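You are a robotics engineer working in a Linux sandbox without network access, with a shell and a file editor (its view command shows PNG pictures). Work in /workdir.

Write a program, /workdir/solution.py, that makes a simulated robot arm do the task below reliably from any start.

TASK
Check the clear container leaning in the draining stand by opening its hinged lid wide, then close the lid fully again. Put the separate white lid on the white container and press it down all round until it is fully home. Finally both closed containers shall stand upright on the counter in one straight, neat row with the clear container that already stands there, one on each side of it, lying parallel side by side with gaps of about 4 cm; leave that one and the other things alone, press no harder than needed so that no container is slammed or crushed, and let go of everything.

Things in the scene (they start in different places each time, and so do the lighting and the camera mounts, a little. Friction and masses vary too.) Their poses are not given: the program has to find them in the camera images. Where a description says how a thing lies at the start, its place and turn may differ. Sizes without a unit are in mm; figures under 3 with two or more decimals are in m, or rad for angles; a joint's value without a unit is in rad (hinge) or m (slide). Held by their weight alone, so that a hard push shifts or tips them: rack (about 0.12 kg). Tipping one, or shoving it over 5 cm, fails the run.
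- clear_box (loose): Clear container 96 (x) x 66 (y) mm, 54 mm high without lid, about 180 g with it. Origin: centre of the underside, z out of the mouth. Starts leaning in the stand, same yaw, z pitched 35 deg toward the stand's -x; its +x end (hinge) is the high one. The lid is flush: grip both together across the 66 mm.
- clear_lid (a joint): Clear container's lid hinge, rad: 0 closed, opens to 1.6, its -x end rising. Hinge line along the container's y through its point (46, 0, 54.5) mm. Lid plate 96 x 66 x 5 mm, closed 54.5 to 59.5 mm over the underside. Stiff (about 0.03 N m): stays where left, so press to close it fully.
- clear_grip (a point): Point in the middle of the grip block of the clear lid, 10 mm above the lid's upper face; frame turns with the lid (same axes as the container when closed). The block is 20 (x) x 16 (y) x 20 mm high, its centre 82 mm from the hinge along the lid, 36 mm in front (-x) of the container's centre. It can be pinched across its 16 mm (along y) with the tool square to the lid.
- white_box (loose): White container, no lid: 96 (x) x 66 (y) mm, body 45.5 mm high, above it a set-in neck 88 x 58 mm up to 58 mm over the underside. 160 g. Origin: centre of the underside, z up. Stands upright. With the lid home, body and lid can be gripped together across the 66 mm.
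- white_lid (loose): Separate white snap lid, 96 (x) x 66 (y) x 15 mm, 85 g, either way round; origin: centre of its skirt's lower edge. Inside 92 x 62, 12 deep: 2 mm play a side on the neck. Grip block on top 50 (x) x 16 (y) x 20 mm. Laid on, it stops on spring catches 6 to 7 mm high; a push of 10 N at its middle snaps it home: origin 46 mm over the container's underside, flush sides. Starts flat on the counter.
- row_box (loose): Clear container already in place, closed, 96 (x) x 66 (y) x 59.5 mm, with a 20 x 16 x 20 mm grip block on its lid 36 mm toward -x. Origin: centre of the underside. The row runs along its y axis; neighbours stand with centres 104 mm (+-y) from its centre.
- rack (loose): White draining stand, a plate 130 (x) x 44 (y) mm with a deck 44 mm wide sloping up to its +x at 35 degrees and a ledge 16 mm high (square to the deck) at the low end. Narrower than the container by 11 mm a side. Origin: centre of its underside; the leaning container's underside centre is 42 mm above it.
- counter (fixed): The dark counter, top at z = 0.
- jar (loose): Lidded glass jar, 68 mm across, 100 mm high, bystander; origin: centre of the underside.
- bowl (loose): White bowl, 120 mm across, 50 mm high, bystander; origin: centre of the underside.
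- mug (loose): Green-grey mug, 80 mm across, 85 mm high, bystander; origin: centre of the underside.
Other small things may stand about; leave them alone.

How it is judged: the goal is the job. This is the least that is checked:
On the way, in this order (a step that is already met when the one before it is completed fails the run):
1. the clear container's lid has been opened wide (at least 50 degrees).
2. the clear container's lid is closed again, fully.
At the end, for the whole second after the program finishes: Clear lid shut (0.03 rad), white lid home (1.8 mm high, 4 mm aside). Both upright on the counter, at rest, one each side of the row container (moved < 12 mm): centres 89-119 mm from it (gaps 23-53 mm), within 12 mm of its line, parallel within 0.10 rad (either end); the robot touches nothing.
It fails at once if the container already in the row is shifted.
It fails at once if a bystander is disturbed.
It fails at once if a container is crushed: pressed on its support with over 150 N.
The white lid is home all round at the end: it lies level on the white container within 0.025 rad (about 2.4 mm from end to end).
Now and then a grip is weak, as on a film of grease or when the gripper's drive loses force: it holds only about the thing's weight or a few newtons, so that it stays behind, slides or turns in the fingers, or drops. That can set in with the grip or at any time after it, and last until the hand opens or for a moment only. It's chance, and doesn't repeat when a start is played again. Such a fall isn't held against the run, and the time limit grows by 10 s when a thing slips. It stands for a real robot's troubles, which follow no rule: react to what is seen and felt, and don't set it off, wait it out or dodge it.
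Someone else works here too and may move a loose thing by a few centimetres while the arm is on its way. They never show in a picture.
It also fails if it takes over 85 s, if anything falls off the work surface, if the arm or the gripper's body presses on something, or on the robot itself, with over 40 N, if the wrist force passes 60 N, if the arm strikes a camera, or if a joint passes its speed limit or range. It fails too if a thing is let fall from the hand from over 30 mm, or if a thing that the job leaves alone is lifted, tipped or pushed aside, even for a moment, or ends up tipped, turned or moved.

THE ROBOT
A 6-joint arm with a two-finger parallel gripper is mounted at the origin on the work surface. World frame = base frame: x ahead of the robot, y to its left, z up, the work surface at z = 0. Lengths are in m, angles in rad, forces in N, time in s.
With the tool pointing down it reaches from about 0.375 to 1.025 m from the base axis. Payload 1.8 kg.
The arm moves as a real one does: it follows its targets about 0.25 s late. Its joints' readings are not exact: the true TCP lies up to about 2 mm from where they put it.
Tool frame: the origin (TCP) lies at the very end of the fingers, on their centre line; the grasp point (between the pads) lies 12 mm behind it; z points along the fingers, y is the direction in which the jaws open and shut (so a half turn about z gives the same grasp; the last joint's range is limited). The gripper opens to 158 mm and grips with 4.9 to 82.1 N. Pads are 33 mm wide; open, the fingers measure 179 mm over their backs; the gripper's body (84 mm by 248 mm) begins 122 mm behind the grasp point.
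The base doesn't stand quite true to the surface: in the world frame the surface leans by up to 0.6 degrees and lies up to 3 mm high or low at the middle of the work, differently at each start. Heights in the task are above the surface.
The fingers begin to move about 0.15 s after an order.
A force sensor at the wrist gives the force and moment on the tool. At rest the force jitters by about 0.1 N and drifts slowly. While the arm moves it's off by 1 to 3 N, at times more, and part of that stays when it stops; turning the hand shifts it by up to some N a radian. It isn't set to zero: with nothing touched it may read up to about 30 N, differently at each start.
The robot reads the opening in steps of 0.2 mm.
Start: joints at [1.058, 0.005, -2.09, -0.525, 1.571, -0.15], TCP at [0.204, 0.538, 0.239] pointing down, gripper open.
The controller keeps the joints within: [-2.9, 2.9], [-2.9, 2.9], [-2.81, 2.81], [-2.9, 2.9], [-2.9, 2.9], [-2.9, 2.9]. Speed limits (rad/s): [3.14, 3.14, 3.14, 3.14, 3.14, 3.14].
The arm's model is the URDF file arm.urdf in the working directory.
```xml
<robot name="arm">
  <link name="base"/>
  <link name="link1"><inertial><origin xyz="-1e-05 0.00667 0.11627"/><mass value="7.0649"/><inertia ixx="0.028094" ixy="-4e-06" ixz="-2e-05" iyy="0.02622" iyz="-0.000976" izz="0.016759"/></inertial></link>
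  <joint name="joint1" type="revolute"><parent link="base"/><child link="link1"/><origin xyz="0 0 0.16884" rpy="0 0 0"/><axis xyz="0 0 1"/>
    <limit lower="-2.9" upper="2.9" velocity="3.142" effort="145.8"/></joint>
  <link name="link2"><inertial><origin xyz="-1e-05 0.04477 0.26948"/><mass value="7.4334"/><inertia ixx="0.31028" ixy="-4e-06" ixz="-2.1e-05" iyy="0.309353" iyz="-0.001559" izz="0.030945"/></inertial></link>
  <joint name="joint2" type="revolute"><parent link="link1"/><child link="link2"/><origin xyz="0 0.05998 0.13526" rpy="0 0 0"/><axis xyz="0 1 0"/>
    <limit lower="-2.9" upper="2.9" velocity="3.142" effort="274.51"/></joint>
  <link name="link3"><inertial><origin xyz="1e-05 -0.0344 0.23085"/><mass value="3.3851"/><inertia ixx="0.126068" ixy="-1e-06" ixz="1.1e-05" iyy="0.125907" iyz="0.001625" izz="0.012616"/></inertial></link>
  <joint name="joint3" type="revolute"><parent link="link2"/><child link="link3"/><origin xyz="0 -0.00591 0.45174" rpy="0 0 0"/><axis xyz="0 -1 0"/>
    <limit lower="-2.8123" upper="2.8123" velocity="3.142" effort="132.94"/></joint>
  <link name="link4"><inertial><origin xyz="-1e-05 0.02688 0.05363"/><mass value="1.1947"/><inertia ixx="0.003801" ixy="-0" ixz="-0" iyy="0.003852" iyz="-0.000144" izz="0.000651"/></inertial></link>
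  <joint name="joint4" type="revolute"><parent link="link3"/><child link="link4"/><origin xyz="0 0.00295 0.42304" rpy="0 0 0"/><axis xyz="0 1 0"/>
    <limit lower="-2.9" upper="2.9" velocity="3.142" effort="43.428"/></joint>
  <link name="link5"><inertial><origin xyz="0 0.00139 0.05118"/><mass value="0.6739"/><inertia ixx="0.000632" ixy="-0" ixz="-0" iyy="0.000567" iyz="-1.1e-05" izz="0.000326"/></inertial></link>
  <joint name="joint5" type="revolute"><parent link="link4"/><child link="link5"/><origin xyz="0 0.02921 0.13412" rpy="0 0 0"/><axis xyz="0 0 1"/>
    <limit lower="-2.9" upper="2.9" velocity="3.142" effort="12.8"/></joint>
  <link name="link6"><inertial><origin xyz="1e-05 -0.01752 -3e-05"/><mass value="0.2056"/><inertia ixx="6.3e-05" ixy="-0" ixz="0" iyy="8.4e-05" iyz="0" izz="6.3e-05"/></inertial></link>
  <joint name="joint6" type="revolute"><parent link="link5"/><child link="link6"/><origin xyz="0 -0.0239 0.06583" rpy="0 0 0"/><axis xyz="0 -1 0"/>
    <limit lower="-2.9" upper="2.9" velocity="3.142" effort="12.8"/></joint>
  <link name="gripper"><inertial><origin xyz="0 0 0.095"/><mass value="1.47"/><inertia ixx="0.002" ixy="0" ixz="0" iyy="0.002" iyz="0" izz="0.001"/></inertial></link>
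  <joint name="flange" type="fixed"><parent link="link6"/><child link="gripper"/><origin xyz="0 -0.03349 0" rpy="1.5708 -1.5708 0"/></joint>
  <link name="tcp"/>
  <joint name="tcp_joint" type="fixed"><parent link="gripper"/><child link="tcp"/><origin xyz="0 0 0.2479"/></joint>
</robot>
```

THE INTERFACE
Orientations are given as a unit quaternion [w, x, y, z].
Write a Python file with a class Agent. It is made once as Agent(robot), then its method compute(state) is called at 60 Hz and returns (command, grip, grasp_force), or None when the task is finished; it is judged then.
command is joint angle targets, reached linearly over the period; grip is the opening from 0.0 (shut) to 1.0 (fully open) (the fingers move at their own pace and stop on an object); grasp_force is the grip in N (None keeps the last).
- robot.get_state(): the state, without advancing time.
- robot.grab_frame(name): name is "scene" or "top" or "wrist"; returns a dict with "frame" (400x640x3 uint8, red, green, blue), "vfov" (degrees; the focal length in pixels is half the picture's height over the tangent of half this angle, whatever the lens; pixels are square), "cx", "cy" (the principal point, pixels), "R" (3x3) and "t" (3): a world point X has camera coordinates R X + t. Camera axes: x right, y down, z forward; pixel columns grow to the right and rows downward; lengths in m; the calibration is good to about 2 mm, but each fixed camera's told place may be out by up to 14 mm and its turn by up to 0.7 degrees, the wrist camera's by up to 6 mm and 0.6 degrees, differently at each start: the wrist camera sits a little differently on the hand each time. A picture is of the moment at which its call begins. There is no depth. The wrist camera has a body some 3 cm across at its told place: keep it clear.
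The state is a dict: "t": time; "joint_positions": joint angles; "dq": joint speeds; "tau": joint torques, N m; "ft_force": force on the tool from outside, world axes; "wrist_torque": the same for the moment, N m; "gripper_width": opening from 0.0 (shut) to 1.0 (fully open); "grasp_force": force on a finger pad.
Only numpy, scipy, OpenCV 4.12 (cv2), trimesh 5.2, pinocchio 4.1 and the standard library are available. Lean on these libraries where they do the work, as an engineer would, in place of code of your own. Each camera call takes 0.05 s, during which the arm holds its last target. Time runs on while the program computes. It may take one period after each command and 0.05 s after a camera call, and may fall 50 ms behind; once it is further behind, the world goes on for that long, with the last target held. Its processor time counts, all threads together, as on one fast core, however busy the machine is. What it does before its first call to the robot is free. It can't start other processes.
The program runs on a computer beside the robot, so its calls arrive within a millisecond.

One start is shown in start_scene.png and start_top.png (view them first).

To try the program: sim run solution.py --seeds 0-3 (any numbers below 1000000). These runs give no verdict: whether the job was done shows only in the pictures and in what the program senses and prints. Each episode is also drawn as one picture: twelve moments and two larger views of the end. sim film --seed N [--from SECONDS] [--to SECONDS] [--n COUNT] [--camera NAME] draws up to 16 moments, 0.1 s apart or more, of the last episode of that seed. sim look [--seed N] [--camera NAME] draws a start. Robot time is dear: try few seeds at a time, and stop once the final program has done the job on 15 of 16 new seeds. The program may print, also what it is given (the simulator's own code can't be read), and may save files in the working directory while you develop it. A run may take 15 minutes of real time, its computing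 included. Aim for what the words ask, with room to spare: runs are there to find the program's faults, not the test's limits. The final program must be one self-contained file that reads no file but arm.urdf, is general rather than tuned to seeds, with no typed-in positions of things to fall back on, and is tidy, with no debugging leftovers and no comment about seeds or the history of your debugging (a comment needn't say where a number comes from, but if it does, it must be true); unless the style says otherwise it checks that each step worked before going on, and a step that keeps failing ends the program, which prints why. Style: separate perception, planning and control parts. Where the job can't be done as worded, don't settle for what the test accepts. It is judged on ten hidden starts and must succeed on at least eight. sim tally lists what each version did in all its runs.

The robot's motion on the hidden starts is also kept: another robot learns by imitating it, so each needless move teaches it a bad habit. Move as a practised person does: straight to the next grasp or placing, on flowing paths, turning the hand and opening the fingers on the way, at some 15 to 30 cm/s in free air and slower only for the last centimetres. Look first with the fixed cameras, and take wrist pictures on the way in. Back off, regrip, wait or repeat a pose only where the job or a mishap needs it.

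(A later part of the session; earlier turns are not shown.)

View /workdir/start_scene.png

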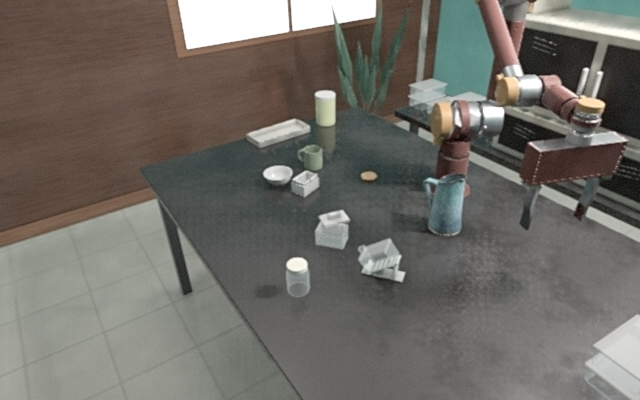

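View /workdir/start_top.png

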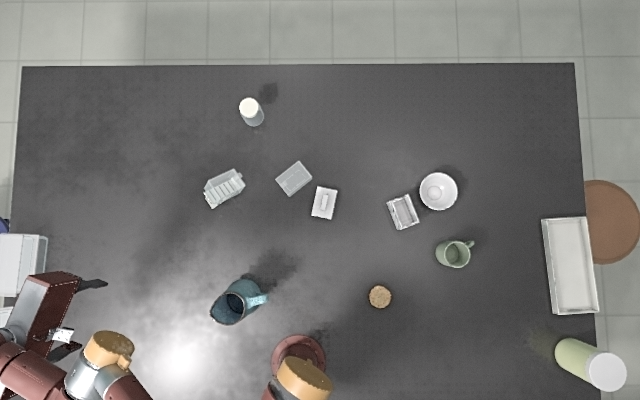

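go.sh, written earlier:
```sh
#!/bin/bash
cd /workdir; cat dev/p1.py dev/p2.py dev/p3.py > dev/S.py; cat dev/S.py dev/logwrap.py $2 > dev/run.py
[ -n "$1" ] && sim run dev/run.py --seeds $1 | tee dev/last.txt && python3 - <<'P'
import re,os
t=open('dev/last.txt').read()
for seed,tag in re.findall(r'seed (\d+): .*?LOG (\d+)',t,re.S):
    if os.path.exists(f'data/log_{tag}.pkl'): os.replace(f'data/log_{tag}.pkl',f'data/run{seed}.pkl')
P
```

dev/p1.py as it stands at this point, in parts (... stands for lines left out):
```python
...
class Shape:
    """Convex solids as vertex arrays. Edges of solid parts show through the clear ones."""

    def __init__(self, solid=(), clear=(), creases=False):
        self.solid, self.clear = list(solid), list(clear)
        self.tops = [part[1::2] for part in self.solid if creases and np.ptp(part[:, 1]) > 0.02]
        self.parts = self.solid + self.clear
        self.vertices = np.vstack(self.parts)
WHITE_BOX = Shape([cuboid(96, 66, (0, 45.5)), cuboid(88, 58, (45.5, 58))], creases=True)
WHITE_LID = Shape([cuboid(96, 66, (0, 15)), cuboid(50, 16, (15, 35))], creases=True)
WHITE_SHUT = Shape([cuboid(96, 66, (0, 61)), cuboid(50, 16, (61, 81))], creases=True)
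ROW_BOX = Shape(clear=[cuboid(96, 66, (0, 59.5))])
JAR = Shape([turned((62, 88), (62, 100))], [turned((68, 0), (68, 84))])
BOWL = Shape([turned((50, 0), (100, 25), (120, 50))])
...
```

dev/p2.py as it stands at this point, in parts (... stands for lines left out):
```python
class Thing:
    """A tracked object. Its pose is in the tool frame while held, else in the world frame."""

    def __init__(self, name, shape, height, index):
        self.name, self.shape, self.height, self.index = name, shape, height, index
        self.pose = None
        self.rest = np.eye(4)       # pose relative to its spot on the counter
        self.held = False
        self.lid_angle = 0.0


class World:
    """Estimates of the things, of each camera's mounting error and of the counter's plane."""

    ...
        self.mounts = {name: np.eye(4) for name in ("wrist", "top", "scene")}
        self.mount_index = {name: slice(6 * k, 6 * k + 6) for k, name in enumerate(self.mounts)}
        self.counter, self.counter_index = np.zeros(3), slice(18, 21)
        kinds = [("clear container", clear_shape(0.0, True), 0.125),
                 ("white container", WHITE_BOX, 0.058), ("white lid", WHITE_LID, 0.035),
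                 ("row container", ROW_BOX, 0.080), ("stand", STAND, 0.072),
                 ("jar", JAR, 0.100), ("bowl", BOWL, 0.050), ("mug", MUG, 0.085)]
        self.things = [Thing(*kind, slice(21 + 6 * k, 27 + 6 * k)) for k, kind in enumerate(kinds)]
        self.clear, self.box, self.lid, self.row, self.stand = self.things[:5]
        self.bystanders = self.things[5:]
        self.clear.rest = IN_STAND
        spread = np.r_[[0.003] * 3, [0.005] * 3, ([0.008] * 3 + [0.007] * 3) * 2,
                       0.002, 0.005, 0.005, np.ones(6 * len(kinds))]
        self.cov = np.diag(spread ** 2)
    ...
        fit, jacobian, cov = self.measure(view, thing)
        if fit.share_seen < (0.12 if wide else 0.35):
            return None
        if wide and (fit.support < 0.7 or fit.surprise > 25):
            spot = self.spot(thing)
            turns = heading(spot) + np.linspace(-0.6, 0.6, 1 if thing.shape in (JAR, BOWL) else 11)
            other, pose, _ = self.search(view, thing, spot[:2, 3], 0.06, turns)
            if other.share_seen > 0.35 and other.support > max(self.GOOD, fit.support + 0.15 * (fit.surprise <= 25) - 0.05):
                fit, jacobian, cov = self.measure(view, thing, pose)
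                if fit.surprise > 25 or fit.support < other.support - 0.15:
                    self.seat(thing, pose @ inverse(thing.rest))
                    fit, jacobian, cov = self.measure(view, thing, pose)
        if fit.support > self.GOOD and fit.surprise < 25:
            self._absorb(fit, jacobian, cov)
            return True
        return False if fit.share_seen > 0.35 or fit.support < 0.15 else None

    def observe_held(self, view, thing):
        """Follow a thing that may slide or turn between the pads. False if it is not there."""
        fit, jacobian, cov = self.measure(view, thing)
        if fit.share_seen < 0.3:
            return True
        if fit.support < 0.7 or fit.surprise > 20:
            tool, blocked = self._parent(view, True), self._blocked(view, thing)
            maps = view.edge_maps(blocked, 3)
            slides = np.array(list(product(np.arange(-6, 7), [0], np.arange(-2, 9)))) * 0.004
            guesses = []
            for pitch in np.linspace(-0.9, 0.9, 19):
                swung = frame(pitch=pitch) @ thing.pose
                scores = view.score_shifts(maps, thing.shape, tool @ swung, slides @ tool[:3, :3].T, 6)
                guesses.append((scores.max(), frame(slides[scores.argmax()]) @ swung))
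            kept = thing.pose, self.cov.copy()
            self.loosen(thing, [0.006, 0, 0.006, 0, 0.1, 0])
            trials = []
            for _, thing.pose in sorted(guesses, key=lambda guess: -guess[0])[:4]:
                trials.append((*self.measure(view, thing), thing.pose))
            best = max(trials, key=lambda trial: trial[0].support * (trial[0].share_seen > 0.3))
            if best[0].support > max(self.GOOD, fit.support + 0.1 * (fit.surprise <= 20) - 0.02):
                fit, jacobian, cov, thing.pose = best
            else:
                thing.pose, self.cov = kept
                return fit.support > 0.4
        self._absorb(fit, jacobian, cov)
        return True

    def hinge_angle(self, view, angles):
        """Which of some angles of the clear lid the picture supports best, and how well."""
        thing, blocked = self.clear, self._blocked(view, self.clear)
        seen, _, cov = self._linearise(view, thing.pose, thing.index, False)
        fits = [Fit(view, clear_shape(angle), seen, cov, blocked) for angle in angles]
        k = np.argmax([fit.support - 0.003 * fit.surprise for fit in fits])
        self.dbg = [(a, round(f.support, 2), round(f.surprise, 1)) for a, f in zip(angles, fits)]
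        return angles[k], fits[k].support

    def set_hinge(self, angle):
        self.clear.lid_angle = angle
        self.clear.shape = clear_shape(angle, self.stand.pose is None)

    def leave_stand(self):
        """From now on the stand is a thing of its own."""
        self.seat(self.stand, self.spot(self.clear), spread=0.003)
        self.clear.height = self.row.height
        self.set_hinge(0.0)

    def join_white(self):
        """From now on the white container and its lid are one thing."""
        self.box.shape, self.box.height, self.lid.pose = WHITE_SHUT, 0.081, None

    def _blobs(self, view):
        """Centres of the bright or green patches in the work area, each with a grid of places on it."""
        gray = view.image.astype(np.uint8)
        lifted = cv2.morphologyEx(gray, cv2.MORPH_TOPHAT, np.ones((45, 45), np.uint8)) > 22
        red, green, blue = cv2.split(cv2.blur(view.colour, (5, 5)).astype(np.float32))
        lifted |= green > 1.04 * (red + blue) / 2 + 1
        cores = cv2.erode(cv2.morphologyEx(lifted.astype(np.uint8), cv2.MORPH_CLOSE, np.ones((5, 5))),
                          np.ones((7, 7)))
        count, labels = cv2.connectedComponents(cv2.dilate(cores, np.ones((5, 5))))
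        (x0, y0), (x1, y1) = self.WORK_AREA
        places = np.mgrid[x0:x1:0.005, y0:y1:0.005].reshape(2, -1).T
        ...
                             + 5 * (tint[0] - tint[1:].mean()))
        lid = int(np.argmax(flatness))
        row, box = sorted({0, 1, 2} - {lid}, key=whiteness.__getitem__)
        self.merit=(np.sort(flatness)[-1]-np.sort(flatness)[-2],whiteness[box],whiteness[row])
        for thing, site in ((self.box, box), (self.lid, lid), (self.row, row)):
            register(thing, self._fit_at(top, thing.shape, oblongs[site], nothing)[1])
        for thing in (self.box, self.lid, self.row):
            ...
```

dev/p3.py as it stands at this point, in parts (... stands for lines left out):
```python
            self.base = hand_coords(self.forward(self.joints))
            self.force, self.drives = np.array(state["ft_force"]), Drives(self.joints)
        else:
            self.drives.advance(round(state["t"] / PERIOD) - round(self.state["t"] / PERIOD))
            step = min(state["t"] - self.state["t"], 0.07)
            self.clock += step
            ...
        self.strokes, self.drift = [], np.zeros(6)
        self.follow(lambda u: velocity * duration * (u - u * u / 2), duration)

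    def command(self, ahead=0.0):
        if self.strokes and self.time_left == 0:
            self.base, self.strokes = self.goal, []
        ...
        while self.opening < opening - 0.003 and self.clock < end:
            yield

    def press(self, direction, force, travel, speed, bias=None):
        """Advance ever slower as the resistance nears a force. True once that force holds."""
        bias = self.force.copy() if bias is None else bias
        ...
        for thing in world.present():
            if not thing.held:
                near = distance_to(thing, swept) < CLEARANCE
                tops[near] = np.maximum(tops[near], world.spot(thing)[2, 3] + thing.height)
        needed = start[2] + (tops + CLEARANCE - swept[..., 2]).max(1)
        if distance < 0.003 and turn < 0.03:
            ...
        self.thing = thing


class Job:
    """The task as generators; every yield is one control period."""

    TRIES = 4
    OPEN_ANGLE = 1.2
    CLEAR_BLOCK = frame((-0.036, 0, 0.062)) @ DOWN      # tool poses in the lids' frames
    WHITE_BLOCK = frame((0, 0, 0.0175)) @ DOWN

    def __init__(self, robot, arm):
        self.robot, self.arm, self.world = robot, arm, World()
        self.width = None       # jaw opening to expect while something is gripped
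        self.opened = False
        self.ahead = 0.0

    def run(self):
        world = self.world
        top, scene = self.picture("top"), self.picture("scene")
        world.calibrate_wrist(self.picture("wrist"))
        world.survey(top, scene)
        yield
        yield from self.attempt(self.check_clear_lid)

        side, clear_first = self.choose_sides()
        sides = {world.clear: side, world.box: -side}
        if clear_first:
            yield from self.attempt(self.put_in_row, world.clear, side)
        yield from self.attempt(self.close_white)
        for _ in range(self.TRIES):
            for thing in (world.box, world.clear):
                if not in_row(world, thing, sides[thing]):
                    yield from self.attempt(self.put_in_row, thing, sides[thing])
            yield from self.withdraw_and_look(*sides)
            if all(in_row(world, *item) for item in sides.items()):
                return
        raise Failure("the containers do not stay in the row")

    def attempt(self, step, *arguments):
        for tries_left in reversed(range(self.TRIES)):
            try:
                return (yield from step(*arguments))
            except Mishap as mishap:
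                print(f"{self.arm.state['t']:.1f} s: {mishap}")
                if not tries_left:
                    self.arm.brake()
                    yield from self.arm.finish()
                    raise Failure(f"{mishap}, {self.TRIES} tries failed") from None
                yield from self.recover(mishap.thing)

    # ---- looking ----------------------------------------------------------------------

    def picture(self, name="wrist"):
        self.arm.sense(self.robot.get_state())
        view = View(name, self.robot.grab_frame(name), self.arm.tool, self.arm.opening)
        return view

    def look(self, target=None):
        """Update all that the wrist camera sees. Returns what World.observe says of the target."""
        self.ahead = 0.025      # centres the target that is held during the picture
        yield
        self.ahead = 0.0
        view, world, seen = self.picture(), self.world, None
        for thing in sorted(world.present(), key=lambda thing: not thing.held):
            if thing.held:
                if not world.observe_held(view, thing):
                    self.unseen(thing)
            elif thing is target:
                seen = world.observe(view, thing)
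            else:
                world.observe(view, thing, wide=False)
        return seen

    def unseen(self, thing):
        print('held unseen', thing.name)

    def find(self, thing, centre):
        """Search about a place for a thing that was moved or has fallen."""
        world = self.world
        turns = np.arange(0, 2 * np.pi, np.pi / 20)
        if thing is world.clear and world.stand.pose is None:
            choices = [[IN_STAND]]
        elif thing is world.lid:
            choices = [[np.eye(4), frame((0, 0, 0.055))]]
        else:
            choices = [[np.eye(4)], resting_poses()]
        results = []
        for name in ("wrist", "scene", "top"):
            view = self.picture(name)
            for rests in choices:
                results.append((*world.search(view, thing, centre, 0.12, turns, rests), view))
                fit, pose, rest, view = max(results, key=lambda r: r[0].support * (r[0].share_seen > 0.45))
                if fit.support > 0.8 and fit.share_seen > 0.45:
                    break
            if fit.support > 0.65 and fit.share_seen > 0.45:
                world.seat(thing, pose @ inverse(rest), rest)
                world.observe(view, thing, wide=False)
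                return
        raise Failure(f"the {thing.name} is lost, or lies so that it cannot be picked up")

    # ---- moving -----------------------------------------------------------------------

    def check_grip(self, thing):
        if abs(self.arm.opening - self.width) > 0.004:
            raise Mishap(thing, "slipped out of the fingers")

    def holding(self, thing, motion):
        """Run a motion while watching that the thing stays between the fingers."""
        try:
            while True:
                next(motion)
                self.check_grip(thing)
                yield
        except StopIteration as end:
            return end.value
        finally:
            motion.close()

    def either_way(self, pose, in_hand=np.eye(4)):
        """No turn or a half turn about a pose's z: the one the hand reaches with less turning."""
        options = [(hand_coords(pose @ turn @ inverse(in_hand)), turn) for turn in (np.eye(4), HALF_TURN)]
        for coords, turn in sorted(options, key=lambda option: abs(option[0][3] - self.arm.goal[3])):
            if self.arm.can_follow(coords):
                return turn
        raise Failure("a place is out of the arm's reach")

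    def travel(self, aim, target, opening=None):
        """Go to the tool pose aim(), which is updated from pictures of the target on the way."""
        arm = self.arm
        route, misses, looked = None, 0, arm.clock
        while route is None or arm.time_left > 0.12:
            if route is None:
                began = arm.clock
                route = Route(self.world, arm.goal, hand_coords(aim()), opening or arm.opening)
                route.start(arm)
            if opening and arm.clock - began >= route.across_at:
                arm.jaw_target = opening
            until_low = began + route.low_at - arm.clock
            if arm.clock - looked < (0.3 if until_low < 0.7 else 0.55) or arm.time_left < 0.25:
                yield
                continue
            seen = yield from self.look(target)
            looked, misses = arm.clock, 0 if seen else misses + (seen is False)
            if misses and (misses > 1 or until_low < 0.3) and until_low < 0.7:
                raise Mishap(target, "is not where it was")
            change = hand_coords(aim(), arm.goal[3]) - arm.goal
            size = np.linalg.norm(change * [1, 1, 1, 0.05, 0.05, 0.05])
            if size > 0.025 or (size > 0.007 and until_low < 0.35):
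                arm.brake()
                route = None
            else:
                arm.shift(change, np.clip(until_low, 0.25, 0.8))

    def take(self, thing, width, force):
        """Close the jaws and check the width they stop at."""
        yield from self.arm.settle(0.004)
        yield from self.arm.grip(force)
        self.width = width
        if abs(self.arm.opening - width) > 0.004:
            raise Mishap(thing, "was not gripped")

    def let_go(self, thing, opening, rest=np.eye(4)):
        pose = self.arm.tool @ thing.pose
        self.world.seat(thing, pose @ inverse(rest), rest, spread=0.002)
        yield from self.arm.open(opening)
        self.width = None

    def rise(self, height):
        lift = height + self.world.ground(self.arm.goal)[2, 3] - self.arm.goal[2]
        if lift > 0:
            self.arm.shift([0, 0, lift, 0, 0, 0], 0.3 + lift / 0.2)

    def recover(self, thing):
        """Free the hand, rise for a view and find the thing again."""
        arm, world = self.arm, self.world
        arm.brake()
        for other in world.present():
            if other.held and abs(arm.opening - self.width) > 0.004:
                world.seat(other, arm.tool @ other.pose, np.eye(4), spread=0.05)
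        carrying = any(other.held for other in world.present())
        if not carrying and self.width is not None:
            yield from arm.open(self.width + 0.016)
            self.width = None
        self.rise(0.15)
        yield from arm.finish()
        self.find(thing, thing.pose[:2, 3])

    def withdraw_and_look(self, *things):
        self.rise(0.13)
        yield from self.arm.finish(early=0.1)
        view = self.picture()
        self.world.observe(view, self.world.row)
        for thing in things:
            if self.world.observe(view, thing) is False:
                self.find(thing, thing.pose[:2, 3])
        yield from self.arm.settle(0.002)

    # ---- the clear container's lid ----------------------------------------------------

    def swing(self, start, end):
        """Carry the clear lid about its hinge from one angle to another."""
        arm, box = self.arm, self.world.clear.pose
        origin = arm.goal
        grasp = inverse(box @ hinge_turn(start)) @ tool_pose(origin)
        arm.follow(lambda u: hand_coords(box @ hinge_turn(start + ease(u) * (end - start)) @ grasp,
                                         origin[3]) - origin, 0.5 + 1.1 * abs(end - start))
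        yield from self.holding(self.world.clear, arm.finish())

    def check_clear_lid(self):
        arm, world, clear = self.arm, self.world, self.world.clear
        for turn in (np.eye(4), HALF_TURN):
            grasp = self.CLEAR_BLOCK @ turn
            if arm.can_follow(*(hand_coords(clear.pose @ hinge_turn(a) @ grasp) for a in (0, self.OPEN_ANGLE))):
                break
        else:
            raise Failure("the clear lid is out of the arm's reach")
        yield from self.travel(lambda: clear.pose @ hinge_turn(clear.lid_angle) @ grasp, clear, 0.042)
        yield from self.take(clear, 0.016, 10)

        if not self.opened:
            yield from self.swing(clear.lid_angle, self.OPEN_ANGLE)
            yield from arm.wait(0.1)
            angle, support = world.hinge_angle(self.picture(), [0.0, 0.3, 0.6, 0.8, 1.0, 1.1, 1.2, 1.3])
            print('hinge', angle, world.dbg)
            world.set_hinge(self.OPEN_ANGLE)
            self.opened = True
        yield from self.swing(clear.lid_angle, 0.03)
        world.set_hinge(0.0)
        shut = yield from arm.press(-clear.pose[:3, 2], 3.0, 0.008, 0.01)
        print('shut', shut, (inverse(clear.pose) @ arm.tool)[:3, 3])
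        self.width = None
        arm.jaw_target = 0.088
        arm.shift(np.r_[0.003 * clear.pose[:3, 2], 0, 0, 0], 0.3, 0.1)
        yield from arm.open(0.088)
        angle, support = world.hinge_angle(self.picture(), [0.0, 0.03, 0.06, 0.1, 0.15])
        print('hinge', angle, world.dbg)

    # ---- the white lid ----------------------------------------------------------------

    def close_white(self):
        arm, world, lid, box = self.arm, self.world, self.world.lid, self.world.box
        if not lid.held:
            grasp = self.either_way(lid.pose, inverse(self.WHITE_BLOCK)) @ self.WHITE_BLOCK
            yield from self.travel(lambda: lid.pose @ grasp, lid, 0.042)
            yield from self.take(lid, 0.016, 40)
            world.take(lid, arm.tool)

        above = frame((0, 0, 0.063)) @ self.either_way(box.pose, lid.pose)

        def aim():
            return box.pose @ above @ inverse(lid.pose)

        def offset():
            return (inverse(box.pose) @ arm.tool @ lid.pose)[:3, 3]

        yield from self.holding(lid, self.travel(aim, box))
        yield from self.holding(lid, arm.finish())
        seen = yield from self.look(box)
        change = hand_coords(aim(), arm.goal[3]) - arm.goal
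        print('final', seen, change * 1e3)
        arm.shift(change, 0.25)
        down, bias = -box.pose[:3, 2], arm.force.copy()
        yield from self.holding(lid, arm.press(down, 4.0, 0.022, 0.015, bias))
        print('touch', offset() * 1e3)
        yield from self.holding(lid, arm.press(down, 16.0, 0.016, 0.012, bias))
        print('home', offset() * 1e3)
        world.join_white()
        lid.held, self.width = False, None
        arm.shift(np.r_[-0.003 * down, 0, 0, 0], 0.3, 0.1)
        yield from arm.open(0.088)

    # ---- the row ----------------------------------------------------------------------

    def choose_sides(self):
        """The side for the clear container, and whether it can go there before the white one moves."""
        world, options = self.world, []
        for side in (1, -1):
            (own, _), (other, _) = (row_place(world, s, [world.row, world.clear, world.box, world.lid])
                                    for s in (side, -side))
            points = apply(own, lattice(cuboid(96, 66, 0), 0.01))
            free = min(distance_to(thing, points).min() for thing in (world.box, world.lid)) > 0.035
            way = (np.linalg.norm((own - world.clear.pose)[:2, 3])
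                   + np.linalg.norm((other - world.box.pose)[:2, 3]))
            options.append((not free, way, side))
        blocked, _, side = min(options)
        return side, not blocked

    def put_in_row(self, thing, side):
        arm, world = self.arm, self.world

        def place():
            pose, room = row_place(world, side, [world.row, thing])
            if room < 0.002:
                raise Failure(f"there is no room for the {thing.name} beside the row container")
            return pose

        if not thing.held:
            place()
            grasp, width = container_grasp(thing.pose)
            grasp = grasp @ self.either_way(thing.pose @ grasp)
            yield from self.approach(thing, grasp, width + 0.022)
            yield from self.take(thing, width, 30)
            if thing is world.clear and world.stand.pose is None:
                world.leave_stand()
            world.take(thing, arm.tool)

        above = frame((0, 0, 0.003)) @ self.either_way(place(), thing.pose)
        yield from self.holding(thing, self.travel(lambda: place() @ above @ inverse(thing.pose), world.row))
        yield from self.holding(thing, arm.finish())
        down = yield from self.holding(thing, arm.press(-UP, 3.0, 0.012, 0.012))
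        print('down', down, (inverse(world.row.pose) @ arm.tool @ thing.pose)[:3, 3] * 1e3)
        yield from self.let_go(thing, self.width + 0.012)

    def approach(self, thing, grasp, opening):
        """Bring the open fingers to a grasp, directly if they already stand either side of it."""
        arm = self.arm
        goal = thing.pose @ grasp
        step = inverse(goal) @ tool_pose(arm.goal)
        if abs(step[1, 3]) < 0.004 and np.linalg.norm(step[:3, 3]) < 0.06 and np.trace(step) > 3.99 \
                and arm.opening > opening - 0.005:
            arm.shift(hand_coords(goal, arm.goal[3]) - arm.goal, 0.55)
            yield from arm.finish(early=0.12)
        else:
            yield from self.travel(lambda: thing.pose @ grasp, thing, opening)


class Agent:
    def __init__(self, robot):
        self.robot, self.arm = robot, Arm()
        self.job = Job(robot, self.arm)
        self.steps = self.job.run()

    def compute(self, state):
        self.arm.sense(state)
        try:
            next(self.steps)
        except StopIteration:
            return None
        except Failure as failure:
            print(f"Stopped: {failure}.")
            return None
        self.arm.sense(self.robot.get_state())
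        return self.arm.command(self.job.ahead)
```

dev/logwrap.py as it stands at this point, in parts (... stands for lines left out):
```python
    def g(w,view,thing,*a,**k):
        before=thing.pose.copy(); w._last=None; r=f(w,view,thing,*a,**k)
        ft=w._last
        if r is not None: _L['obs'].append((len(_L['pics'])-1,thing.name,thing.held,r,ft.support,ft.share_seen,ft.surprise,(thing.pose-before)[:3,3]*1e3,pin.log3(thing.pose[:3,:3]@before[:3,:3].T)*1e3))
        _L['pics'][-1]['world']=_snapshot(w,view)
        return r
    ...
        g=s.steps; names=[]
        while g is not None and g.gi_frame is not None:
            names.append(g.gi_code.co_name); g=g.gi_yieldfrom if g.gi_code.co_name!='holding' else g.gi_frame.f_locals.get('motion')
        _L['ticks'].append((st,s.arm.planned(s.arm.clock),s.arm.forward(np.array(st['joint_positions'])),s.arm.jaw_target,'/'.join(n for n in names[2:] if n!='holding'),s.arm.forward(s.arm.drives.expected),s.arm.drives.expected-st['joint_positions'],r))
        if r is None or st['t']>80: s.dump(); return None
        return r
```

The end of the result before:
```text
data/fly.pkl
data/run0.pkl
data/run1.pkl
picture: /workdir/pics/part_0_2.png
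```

View /workdir/pics/part_0_2.png

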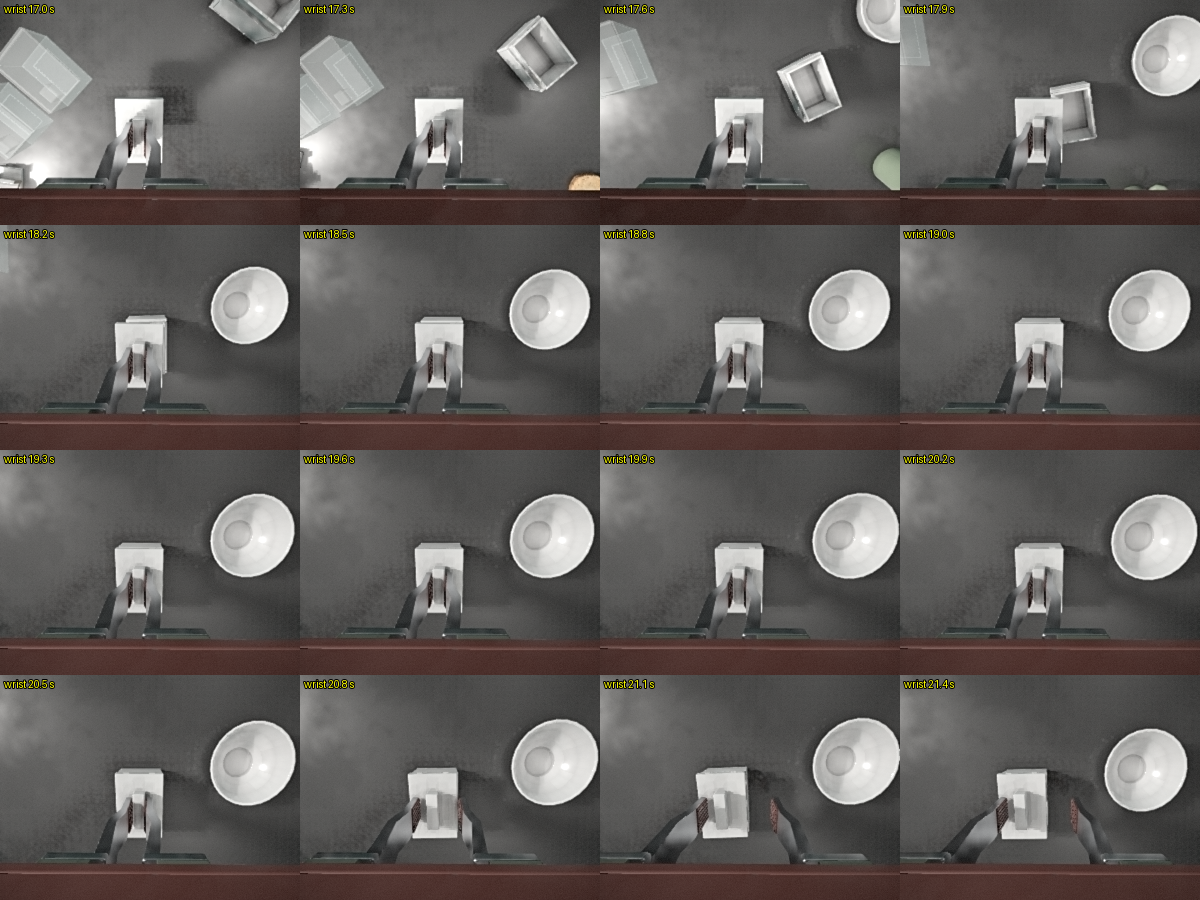

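```bash
cd /workdir; python3 - <<'E'
s=open('dev/p1.py').read()
s=s.replace('''clear=(), creases=False):
        self.solid, self.clear = list(solid), list(clear)
''','''clear=(), creases=False, headroom=0.0):
        self.solid, self.clear, self.headroom = list(solid), list(clear), headroom
''').replace("ROW_BOX = Shape(clear=[cuboid(96, 66, (0, 59.5))])","ROW_BOX = Shape(clear=[cuboid(96, 66, (0, 59.5))], headroom=0.02)   # its block, at either end")
open('dev/p1.py','w').write(s)

s=open('dev/p2.py').read()
s=s.replace('''    def __init__(self, name, shape, height, index):
        self.name, self.shape, self.height, self.index = name, shape, height, index''','''    def __init__(self, name, shape, index):
        self.name, self.shape, self.index = name, shape, index''')
s=s.replace('''        self.lid_angle = 0.0


''','''
    def top(self):
        return apply(self.pose, self.shape.vertices)[:, 2].max() + self.shape.headroom


''')
a=s.index("        kinds = [("); b=s.index("        self.things = ")
s=s[:a]+'''        kinds = [("clear container", clear_shape(0.0, True)), ("white container", WHITE_BOX),
                 ("white lid", WHITE_LID), ("row container", ROW_BOX), ("stand", STAND),
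                 ("jar", JAR), ("bowl", BOWL), ("mug", MUG)]
'''+s[b:]
s=s.replace("        self.clear.rest = IN_STAND\n","        self.clear.rest, self.lid_angle = IN_STAND, 0.0\n")
a=s.index("    def observe_held"); b=s.index("    def join_white")
s=s[:a]+'''    def observe_held(self, view, thing):
        """Follow a thing that may slide or turn between the pads."""
        fit, jacobian, cov = self.measure(view, thing)
        if fit.share_seen < 0.3:
            return
        if fit.support < 0.7 or fit.surprise > 20:
            tool, maps = self._parent(view, True), view.edge_maps(self._blocked(view, thing), 3)
            slides = np.array(list(product(range(-6, 7), [0], range(-2, 9)))) * 0.004
            guesses = []
            for pitch in np.linspace(-0.9, 0.9, 19):
                swung = frame(pitch=pitch) @ thing.pose
                scores = view.score_shifts(maps, thing.shape, tool @ swung, slides @ tool[:3, :3].T, 6)
                guesses.append((scores.max(), frame(slides[scores.argmax()]) @ swung))
            guesses.sort(key=lambda guess: -guess[0])
            kept, trials = (thing.pose, self.cov.copy()), []
            self.loosen(thing, [0.006, 0, 0.006, 0, 0.1, 0])
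            for pose in [thing.pose] + [pose for _, pose in guesses[:4]]:
                thing.pose = pose
                trials.append((*self.measure(view, thing), pose))
            best = max(trials, key=lambda trial: trial[0].support * (trial[0].share_seen > 0.3))
            if not self._better(best[0], fit):
                thing.pose, self.cov = kept
                return
            fit, jacobian, cov, thing.pose = best
        self._absorb(fit, jacobian, cov)

    def _better(self, other, fit):
        """Whether a fit found by searching should replace the one at the expected place."""
        return other.support > max(self.GOOD, fit.support + (0.1 if fit.surprise <= 20 else -0.05))

    def hinge_support(self, view, angles):
        """How well the picture supports each of some angles of the clear lid."""
        thing, blocked = self.clear, self._blocked(view, self.clear)
        seen, _, cov = self._linearise(view, thing.pose, thing.index, False)
        fits = [Fit(view, clear_shape(angle), seen, cov, blocked) for angle in angles]
        self.dbg = [(round(float(a),2), round(float(f.support), 2), round(f.surprise)) for a, f in zip(angles, fits)]
        return np.array([fit.support - 0.003 * fit.surprise for fit in fits])

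    def observe_hinge(self, view):
        """Measure the clear lid's angle, which may be anything."""
        angles = np.arange(0, 1.65, 0.1)
        best = angles[self.hinge_support(view, angles).argmax()]
        angles = np.clip(best + np.linspace(-0.06, 0.06, 5), 0, 1.6)
        self.set_hinge(angles[self.hinge_support(view, angles).argmax()])

    def lid_looks_open(self, view):
        support = self.hinge_support(view, (0.0, 0.04, 0.08, 0.16, 0.3, 0.6))
        print('ajar?', self.dbg)
        return support.max() > max(0.5, support[0] + 0.05)

    def set_hinge(self, angle):
        self.lid_angle = float(angle)
        self.clear.shape = clear_shape(self.lid_angle, self.stand.pose is None)

    def leave_stand(self):
        """From now on the stand is a thing of its own."""
        self.seat(self.stand, self.spot(self.clear), spread=0.003)
        self.set_hinge(0.0)

'''+s[b:]
s=s.replace("self.box.shape, self.box.height, self.lid.pose = WHITE_SHUT, 0.081, None","self.box.shape, self.lid.pose, self.lid.held = WHITE_SHUT, None, False")
s=s.replace("other.support > max(self.GOOD, fit.support + 0.15 * (fit.surprise <= 25) - 0.05)","self._better(other, fit)").replace("fit.surprise > 25","fit.surprise > 20").replace("fit.surprise < 25","fit.surprise <= 20")
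s=s.replace("        self.merit=(np.sort(flatness)[-1]-np.sort(flatness)[-2],whiteness[box],whiteness[row])\n","")
open('dev/p2.py','w').write(s)

s=open('dev/p3.py').read()
s=s.replace('round(state["t"] / PERIOD) - round(self.state["t"] / PERIOD)','round((state["t"] - self.state["t"]) / PERIOD)')
s=s.replace("world.spot(thing)[2, 3] + thing.height","thing.top()")
s=s.replace('''    def command(self, ahead''','''    def flinch(self):
        """Drop all strokes and get off whatever the hand has run into."""
        self.base = hand_coords(self.tool, self.base[3]) + [0, 0, 0.004, 0, 0, 0]
        self.strokes, self.drift = [], np.zeros(6)

    def command(self, ahead''')
s=s.replace('''    def press(self,''','''    def release(self, direction, opening):
        """Take the load off after a press, then open without the fingertips dragging."""
        sunk = (self.goal[:3] - self.tool[:3, 3]) @ direction
        self.shift(np.r_[-sunk * direction, 0, 0, 0], 0.15)
        yield from self.wait(0.15)
        self.jaw_target = self.opening + 0.006
        self.shift(np.r_[-0.004 * direction, 0, 0, 0], 0.25, 0.05)
        yield from self.wait(0.2)
        yield from self.open(opening)

    def press(self,''')
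a=s.index("class Job:")
b=s.index("class Agent:")
s=s[:a]+'''class Job:
    """The task as generators; every yield is one control period."""

    TRIES = 4
    OPEN_ANGLE = 1.2
    CLEAR_BLOCK = frame((-0.036, 0, 0.0635)) @ DOWN     # tool poses in the lids' frames
    WHITE_BLOCK = frame((0, 0, 0.019)) @ DOWN
    BLOCK_WIDTH, BLOCK_OPENING, BOX_OPENING = 0.016, 0.042, 0.090

    def __init__(self, robot, arm):
        self.robot, self.arm, self.world = robot, arm, World()
        self.width = None       # jaw opening to expect while something is gripped
        self.opened = False     # the clear lid has been seen wide open
        self.ahead = 0.0        # s by which the next command shall run ahead

    def run(self):
        world = self.world
        top, scene = self.picture("top"), self.picture("scene")
        world.calibrate_wrist(self.picture())
        world.survey(top, scene)
        yield
        yield from self.attempt(self.check_clear_lid)

        side, clear_first = self.choose_sides()
        sides = {world.box: -side, world.clear: side}
        if clear_first:
            yield from self.attempt(self.put_in_row, world.clear, side)
        yield from self.attempt(self.close_white)
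        for _ in range(self.TRIES):
            for thing, side in sides.items():
                if not in_row(world, thing, side):
                    yield from self.attempt(self.put_in_row, thing, side)
            yield from self.withdraw_and_look()
            if world.lid_angle > 0:
                yield from self.attempt(self.check_clear_lid)
            elif all(in_row(world, thing, side) for thing, side in sides.items()):
                return
        raise Failure("the containers do not stay closed and in the row")

    def attempt(self, step, *arguments):
        for tries_left in reversed(range(self.TRIES)):
            try:
                return (yield from step(*arguments))
            except Mishap as mishap:
                print(f"{self.arm.state['t']:.1f} s: {mishap}")
                yield from self.recover(mishap.thing)
                if not tries_left:
                    raise Failure(f"{self.TRIES} tries failed, and in the last {mishap}") from None

    # ---- looking ----------------------------------------------------------------------

    def picture(self, name="wrist"):
        self.arm.sense(self.robot.get_state())
        return View(name, self.robot.grab_frame(name), self.arm.tool, self.arm.opening)

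    def look(self, target):
        """Update all that the wrist camera sees. Returns what World.observe says of the target."""
        self.ahead = 0.025      # centres the command that is held during the picture
        yield
        self.ahead = 0.0
        view, world, seen = self.picture(), self.world, None
        for thing in sorted(world.present(), key=lambda thing: not thing.held):
            if thing.held:
                world.observe_held(view, thing)
            elif thing is target:
                seen = world.observe(view, thing)
            elif world.observe(view, thing, wide=False) is False and thing is not world.stand:
                world.observe(view, thing)
        return seen

    def find(self, thing):
        """Search for a thing that was moved or has fallen, about where it was last known."""
        world = self.world
        if thing is world.clear and world.stand.pose is None:
            choices = [[IN_STAND]]
        elif thing in (world.clear, world.box):
            choices = [[np.eye(4)], resting_poses()]
        else:
            choices = [[np.eye(4)]]
        turns, results = np.arange(0, 2 * np.pi, np.pi / 20), []

        def merit(result):
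            return result[0].support * (result[0].share_seen > 0.45)

        for name in ("wrist", "scene", "top"):
            view = self.picture(name)
            for rests in choices:
                if not results or max(map(merit, results)) < 0.8:
                    results.append((*world.search(view, thing, thing.pose[:2, 3], 0.12, turns, rests), view))
            best = max(results, key=merit)
            print('find', name, [round(float(merit(r)),2) for r in results])
            if merit(best) > 0.65:
                _, pose, rest, view = best
                world.seat(thing, pose @ inverse(rest), rest)
                world.observe(view, thing, wide=False)
                return
        raise Failure(f"the {thing.name} is lost, or lies so that it cannot be picked up")

    # ---- moving -----------------------------------------------------------------------

    def watched(self, thing, motion, force_limit=12.0):
        """Run a motion, and break it off if the grip is lost or the hand runs into something."""
        arm, bias = self.arm, self.arm.force.copy()
        try:
            while True:
                next(motion)
                if self.width is not None and abs(arm.opening - self.width) > 0.004:
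                    lost = next((other for other in self.world.present() if other.held), thing)
                    raise Mishap(lost, "slipped out of the fingers")
                if np.linalg.norm(arm.force - bias) > force_limit:
                    arm.flinch()
                    raise Mishap(thing, "or something near it was in the way")
                yield
        except StopIteration as end:
            return end.value
        finally:
            motion.close()

    def either_way(self, pose, in_hand=np.eye(4)):
        """No turn or a half turn about a pose's z: the one the hand reaches with less turning."""
        options = [(hand_coords(pose @ turn @ inverse(in_hand)), turn) for turn in (np.eye(4), HALF_TURN)]
        for coords, turn in sorted(options, key=lambda option: abs(option[0][3] - self.arm.goal[3])):
            if self.arm.can_follow(coords):
                return turn
        raise Failure("a place is out of the arm's reach")

    def travel(self, aim, target, opening=None):
        """Go to the tool pose aim(), which is updated from pictures of the target on the way."""
        yield from self.watched(target, self._travel(aim, target, opening))

    def _travel(self, aim, target, opening):
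        arm = self.arm
        route, misses, looked = None, 0, arm.clock
        while route is None or arm.time_left > 0:
            if route is None:
                began, planned_for = arm.clock, hand_coords(aim())
                route = Route(self.world, arm.goal, planned_for, max(opening or 0, arm.opening))
                route.start(arm)
            if opening and arm.clock - began >= route.across_at:
                arm.jaw_target = opening
            until_low = began + route.low_at - arm.clock
            if arm.clock - looked < (0.3 if until_low < 0.9 else 0.55) or arm.time_left < 0.25:
                yield
                continue
            seen = yield from self.look(target)
            looked, misses = arm.clock, 0 if seen else misses + (seen is False)
            if misses > 1 and until_low < 0.4:
                raise Mishap(target, "is not where it was")
            goal = hand_coords(aim(), arm.goal[3])
            step, total = (np.linalg.norm((goal - old) * [1, 1, 1, 0.05, 0.05, 0.05])
                           for old in (arm.goal, planned_for))
            if total > 0.04 or (step > 0.007 and until_low < 0.35):
                arm.brake()
                route = None
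            else:
                arm.shift(goal - arm.goal, min(np.clip(until_low, 0.25, 0.8), max(arm.time_left, 0.15)))

    def take(self, thing, width, force):
        """Close the jaws and check the width they stop at."""
        yield from self.arm.settle(0.004)
        yield from self.arm.grip(force)
        self.width = width
        if abs(self.arm.opening - width) > 0.004:
            raise Mishap(thing, "was not gripped")

    def release(self, direction, opening):
        self.width = None
        yield from self.arm.release(direction, opening)

    def rise(self, height):
        lift = height + self.world.ground(self.arm.goal)[2, 3] - self.arm.goal[2]
        if lift > 0:
            self.arm.shift([0, 0, lift, 0, 0, 0], 0.3 + lift / 0.18)

    def recover(self, thing):
        """Get the hand clear, rise for a view and find the thing again."""
        arm, world = self.arm, self.world
        lost_at = arm.tool
        arm.brake()
        if thing.held:
            world.seat(thing, lost_at @ thing.pose, np.eye(4), spread=0.05)
            yield from arm.wait(0.3)
            if arm.opening > 0.008:     # caught again by a narrower part: set it down first
                yield from arm.press(-UP, 3.0, arm.goal[2] - 0.03, 0.03)
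        carrying = any(other.held for other in world.present())
        if self.width is not None and not carrying:
            self.width = None
            yield from arm.open(arm.opening + 0.012)
        self.rise(max(0.15, thing.top() + 0.03))
        if carrying:        # step back so that the load does not hide the thing
            arm.shift(np.r_[-0.1 * arm.tool[:2, 0], 0, 0, 0, 0], 0.8, arm.time_left / 2)
        else:
            yield from arm.finish(early=0.4)
            arm.jaw_target = max(arm.opening, self.BOX_OPENING)
        yield from arm.settle(0.004)
        if thing is world.clear and world.stand.pose is None:
            world.loosen(thing, [0.003, 0.003, 0, 0, 0, 0.03])
            world.observe_hinge(self.picture())
            print('hinge now', world.lid_angle, world.dbg)
        self.find(thing)

    def withdraw_and_look(self):
        world = self.world
        self.rise(0.13)
        yield from self.arm.finish()
        view = self.picture()
        for thing in (world.row, world.box, world.clear):
            if world.observe(view, thing) is False:
                self.find(thing)
        if world.lid_looks_open(view):
            world.observe_hinge(view)
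        yield from self.arm.settle(0.002)

    # ---- the clear container's lid ----------------------------------------------------

    def swing(self, end):
        """Carry the clear lid about its hinge to an angle."""
        arm, box, start = self.arm, self.world.clear.pose, self.world.lid_angle
        origin = arm.goal
        grasp = inverse(box @ hinge_turn(start)) @ tool_pose(origin)
        arm.follow(lambda u: hand_coords(box @ hinge_turn(start + ease(u) * (end - start)) @ grasp,
                                         origin[3]) - origin, 0.5 + 1.1 * abs(end - start))
        yield from self.watched(self.world.clear, arm.finish(), 20.0)
        self.world.set_hinge(end)

    def check_clear_lid(self):
        """Open the lid wide, unless that has been done, and close it."""
        arm, world, clear = self.arm, self.world, self.world.clear
        widest = world.lid_angle if self.opened else self.OPEN_ANGLE
        for grasp in (self.CLEAR_BLOCK, self.CLEAR_BLOCK @ HALF_TURN):
            if arm.can_follow(*(hand_coords(clear.pose @ hinge_turn(a) @ grasp) for a in (0, widest))):
                break
        else:
            raise Failure("the clear lid is out of the arm's reach")
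        yield from self.travel(lambda: clear.pose @ hinge_turn(world.lid_angle) @ grasp, clear,
                               self.BLOCK_OPENING)
        yield from self.take(clear, self.BLOCK_WIDTH, 10)
        play = [0.002, 0.002, 0.0005, 0.005, 0.005, 0.02]     # the container may follow the hand

        if not self.opened:
            yield from self.swing(self.OPEN_ANGLE)
            yield from arm.wait(0.1)
            world.loosen(clear, play)
            support = world.hinge_support(self.picture(), (0.0, 0.4, 0.7, 0.85, 1.05, 1.15, 1.25))
            print('hinge', world.dbg)
            self.opened = support[:4].max() < max(support[4:].max(), 0.6)
        yield from self.swing(0.02)
        down = -clear.pose[:3, 2]
        shut = yield from self.watched(clear, arm.press(down, 2.5, 0.012, 0.01))
        world.set_hinge(0.0)
        yield from self.release(down, self.BOX_OPENING)

        world.loosen(clear, play)
        view = self.picture()
        world.observe(view, clear)
        if not self.opened:
            raise Mishap(clear, "did not open wide")
        if not shut or world.lid_looks_open(view):
            raise Mishap(clear, "did not close")

    # ---- the white lid ----------------------------------------------------------------

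    def close_white(self):
        arm, world, lid, box = self.arm, self.world, self.world.lid, self.world.box
        if not lid.held:
            grasp = self.either_way(lid.pose, inverse(self.WHITE_BLOCK)) @ self.WHITE_BLOCK
            yield from self.travel(lambda: lid.pose @ grasp, lid, self.BLOCK_OPENING)
            yield from self.take(lid, self.BLOCK_WIDTH, 40)
            world.take(lid, arm.tool)

        above = frame((0, 0, 0.063)) @ self.either_way(box.pose, lid.pose)

        def aim():
            return box.pose @ above @ inverse(lid.pose)

        def height():
            return (inverse(box.pose) @ arm.tool @ lid.pose)[2, 3]

        def press(force):
            return self.watched(box, arm.press(down, force, 0.03, 0.015, bias), 35.0)

        yield from self.travel(aim, box)
        seen = yield from self.look(box)
        correction = hand_coords(aim(), arm.goal[3]) - arm.goal
        if seen is False or np.linalg.norm(correction[:2]) > 0.005:
            raise Mishap(box, "is not under the lid")
        arm.shift(correction, 0.25)
        down, bias = -box.pose[:3, 2], arm.force.copy()
        yield from press(4.0)
        print('touch', seen, (inverse(box.pose) @ arm.tool @ lid.pose)[:3, 3] * 1e3)
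        if height() > 0.0555:
            raise Mishap(box, "has the lid on its rim")
        for force in (15.0, 24.0):
            if (yield from press(force)) and height() < LID_HOME + 0.002:
                break
        else:
            raise Mishap(box, "did not let the lid snap home")
        print('home', force, (inverse(box.pose) @ arm.tool @ lid.pose)[:3, 3] * 1e3)
        world.join_white()
        world.loosen(box, [0.003, 0.003, 0, 0, 0, 0.02])
        yield from self.release(down, self.BOX_OPENING)
        world.observe(self.picture(), box)

    # ---- the row ----------------------------------------------------------------------

    def choose_sides(self):
        """The side for the clear container, and whether it can go there before the white one."""
        world, options = self.world, []
        movable = [world.row, world.clear, world.box, world.lid]
        for side in (1, -1):
            own, other = (row_place(world, s, movable)[0] for s in (side, -side))
            points = apply(own, lattice(cuboid(96, 66, 0), 0.01))
            free = min(distance_to(thing, points).min() for thing in (world.box, world.lid)) > 0.035
            way = (np.linalg.norm((own - world.clear.pose)[:2, 3])
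                   + np.linalg.norm((other - world.box.pose)[:2, 3]))
            options.append((not free, way, side))
        blocked, _, side = min(options)
        return side, not blocked

    def put_in_row(self, thing, side):
        arm, world = self.arm, self.world

        def place():
            pose, room = row_place(world, side, [world.row, thing])
            if room < 0.002:
                raise Failure(f"something stands where the {thing.name} should go")
            return pose

        if not thing.held:
            place()
            grasp, width = container_grasp(thing.pose)
            grasp = grasp @ self.either_way(thing.pose @ grasp)
            yield from self.approach(thing, grasp, width + 0.024)
            yield from self.take(thing, width, 30)
            if thing is world.clear and world.stand.pose is None:
                world.leave_stand()
            world.take(thing, arm.tool)

        above = frame((0, 0, 0.004)) @ self.either_way(place(), thing.pose)
        yield from self.travel(lambda: place() @ above @ inverse(thing.pose), world.row)
        if not (yield from self.watched(thing, arm.press(-UP, 3.0, 0.025, 0.012), 20.0)):
            raise Failure(f"the {thing.name} did not meet the counter")
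        print('down', (inverse(world.row.pose) @ arm.tool @ thing.pose)[:3, 3] * 1e3)
        world.seat(thing, arm.tool @ thing.pose, np.eye(4), spread=0.002)
        opening, self.width = self.width + 0.012, None
        yield from arm.open(opening)

    def approach(self, thing, grasp, opening):
        """Bring the open fingers to a grasp, directly if they already stand either side of it."""
        arm, goal = self.arm, thing.pose @ grasp
        offset = inverse(goal) @ tool_pose(arm.goal)
        if (abs(offset[1, 3]) < 0.005 and np.linalg.norm(offset[:3, 3]) < 0.07
                and np.trace(offset) > 3.99 and arm.opening > opening - 0.005):
            arm.shift(hand_coords(goal, arm.goal[3]) - arm.goal, 0.7)
            yield from self.watched(thing, arm.finish())
        else:
            yield from self.travel(lambda: thing.pose @ grasp, thing, opening)


'''+s[b:]
open('dev/p3.py','w').write(s)
s=open('dev/logwrap.py').read()
s=s.replace("'holding'","'watched'").replace("if r is not None: _L","if r is not None or thing.held: _L")
s=s.replace("        if r is None or","        if s.n==1: s.f0=st['ft_force']; s.dumped=False\n        if np.linalg.norm(st['ft_force']-s.f0)>33 and not s.dumped: s.dump(); s.dumped=True\n        if r is None or")
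s=s.replace("s.arm.forward(np.array(st['joint_positions']))","s.arm.tool.copy()").replace("_L['ticks'].append((st,","_L['ticks'].append((s.arm.state,")
open('dev/logwrap.py','w').write(s)
E
dev/go.sh 2-7
```

```text
seed 2: ran (32.42 s, 0.58 s of it while the program computed)
  peaks (forces smoothed over 0.04 s; joint_speed as a share of its limit): {'wrist_N': 17.42, 'joint_speed': 0.54}; upsets: ['white_box was moved 19 mm at 17.9 s']
  printed:
    LOG 065798711
    hinge [(0.0, 0.54, 7), (0.4, 0.45, 9), (0.7, 0.57, 5), (0.85, 0.62, 5), (1.05, 0.76, 5), (1.15, 0.82, 1), (1.25, 0.75, 2)]
    ajar? [(0.0, 0.84, 0), (0.04, 0.78, 2), (0.08, 0.69, 4), (0.16, 0.54, 6), (0.3, 0.41, 8), (0.6, 0.26, 4)]
    down [  0.80504023 103.7691027    1.43120555]
    touch True [ 0.67589579 -1.48800724 50.96003812]
    home 15.0 [ 2.65041132 -2.62483073 45.29573581]
    down [   2.08118212 -104.6192561     0.84343137]
    down [  1.7440308  104.77798614  -0.85524592]
    ajar? [(0.0, 0.98, 0), (0.04, 0.89, 1), (0.08, 0.82, 2), (0.16, 0.73, 4), (0.3, 0.59, 2), (0.6, 0.44, 4)]
seed 3: ran (33.62 s, 0.58 s of it while the program computed)
  peaks (forces smoothed over 0.04 s; joint_speed as a share of its limit): {'wrist_N': 17.85, 'joint_speed': 0.63}; upsets: ['white_box was moved 25 mm at 2.7 s']
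  printed:
    LOG 065681851
    hinge [(0.0, 0.48, 2), (0.4, 0.52, 8), (0.7, 0.58, 4), (0.85, 0.62, 3), (1.05, 0.71, 2), (1.15, 0.86, 2), (1.25, 0.8, 8)]
    ajar? [(0.0, 0.81, 1), (0.04, 0.74, 3), (0.08, 0.71, 8), (0.16, 0.48, 9), (0.3, 0.45, 11), (0.6, 0.31, 9)]
    down [  -1.69098273 -104.66998378   -0.59755598]
    touch True [-0.77981493 -0.34861397 47.83367259]
    home 15.0 [-2.71537442 -1.46712283 38.38837403]
    down [ -2.08388939 103.99213092   2.10094443]
    down [  -0.52194977 -105.2291046     0.12422455]
    ajar? [(0.0, 0.96, 0), (0.04, 0.93, 1), (0.08, 0.93, 2), (0.16, 0.84, 4), (0.3, 0.74, 6), (0.6, 0.61, 11)]
seed 4: ran (27.71 s, 0.46 s of it while the program computed)
  peaks (forces smoothed over 0.04 s; joint_speed as a share of its limit): {'wrist_N': 17.27, 'joint_speed': 0.42}
  printed:
    LOG 065811371
    hinge [(0.0, 0.54, 2), (0.4, 0.56, 7), (0.7, 0.64, 4), (0.85, 0.68, 3), (1.05, 0.71, 6), (1.15, 0.81, 3), (1.25, 0.9, 5)]
    ajar? [(0.0, 0.86, 1), (0.04, 0.83, 1), (0.08, 0.8, 8), (0.16, 0.58, 11), (0.3, 0.48, 9), (0.6, 0.32, 8)]
    down [ 1.04685768e-01 -1.05332614e+02 -6.70019130e-01]
    touch True [-0.7242913  -0.82980547 50.82637475]
    home 15.0 [-3.2013564  -2.3010674  44.95525197]
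    down [ -0.33413343 102.81467408   0.80306915]
    ajar? [(0.0, 0.98, 0), (0.04, 0.86, 1), (0.08, 0.78, 1), (0.16, 0.72, 1), (0.3, 0.66, 3), (0.6, 0.56, 1)]
seed 5: ran (28.12 s, 0.55 s of it while the program computed)
  peaks (forces smoothed over 0.04 s; joint_speed as a share of its limit): {'wrist_N': 15.26, 'joint_speed': 0.53}
  printed:
    LOG 065673251
    hinge [(0.0, 0.54, 6), (0.4, 0.46, 7), (0.7, 0.51, 2), (0.85, 0.54, 7), (1.05, 0.71, 7), (1.15, 0.83, 1), (1.25, 0.78, 1)]
    ajar? [(0.0, 0.78, 1), (0.04, 0.69, 2), (0.08, 0.66, 5), (0.16, 0.54, 9), (0.3, 0.47, 11), (0.6, 0.3, 8)]
    down [  -0.30520712 -104.97309969   -0.80880427]
    touch None [-0.54631426 -1.31646896 51.75696672]
    home 15.0 [-3.70766974 -3.01798631 47.7916459 ]
    down [ -0.73332421 102.76630337   0.86871548]
    ajar? [(0.0, 0.95, 0), (0.04, 0.84, 4), (0.08, 0.66, 2), (0.16, 0.57, 0), (0.3, 0.54, 0), (0.6, 0.53, 2)]
seed 6: ran (27.56 s, 0.51 s of it while the program computed)
  peaks (forces smoothed over 0.04 s; joint_speed as a share of its limit): {'wrist_N': 15.27, 'joint_speed': 0.47}
  printed:
    LOG 216218913
    hinge [(0.0, 0.55, 2), (0.4, 0.51, 2), (0.7, 0.63, 5), (0.85, 0.68, 5), (1.05, 0.82, 7), (1.15, 0.96, 1), (1.25, 0.84, 5)]
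    ajar? [(0.0, 0.71, 0), (0.04, 0.68, 3), (0.08, 0.65, 10), (0.16, 0.42, 10), (0.3, 0.35, 5), (0.6, 0.31, 12)]
    down [  -1.40805171 -103.73992551    0.4568675 ]
    touch True [-1.0382908  -1.00656049 52.45758226]
    home 15.0 [-2.08645745 -2.55811179 47.01693284]
    down [ -2.1516999  104.40530155   0.80646757]
    ajar? [(0.0, 0.92, 1), (0.04, 0.77, 4), (0.08, 0.61, 1), (0.16, 0.55, 0), (0.3, 0.52, 1), (0.6, 0.48, 3)]
seed 7: ran (29.19 s, 0.49 s of it while the program computed)
  peaks (forces smoothed over 0.04 s; joint_speed as a share of its limit): {'wrist_N': 17.45, 'joint_speed': 0.57}
  printed:
    LOG 081984941
    hinge [(0.0, 0.44, 2), (0.4, 0.5, 7), (0.7, 0.55, 4), (0.85, 0.58, 3), (1.05, 0.74, 3), (1.15, 0.79, 2), (1.25, 0.73, 1)]
    ajar? [(0.0, 0.82, 0), (0.04, 0.78, 2), (0.08, 0.71, 7), (0.16, 0.54, 5), (0.3, 0.49, 7), (0.6, 0.41, 15)]
    down [   0.41856693 -105.42260248    0.72322574]
    touch True [-0.83264518 -0.93062548 50.63274437]
    home 15.0 [-2.60750326 -2.48013101 44.8869263 ]
    down [  0.85430814 102.35656867   0.53193849]
    ajar? [(0.0, 0.98, 0), (0.04, 0.85, 1), (0.08, 0.78, 1), (0.16, 0.72, 1), (0.3, 0.67, 2), (0.6, 0.6, 1)]
seed 2 drawn, picture: /workdir/pics/film_71_2.png
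seed 3 drawn, picture: /workdir/pics/film_71_3.png
seed 4 drawn, picture: /workdir/pics/film_71_4.png
seed 5 drawn, picture: /workdir/pics/film_71_5.png
seed 6 drawn, picture: /workdir/pics/film_71_6.png
seed 7 drawn, picture: /workdir/pics/film_71_7.png
6 run
```

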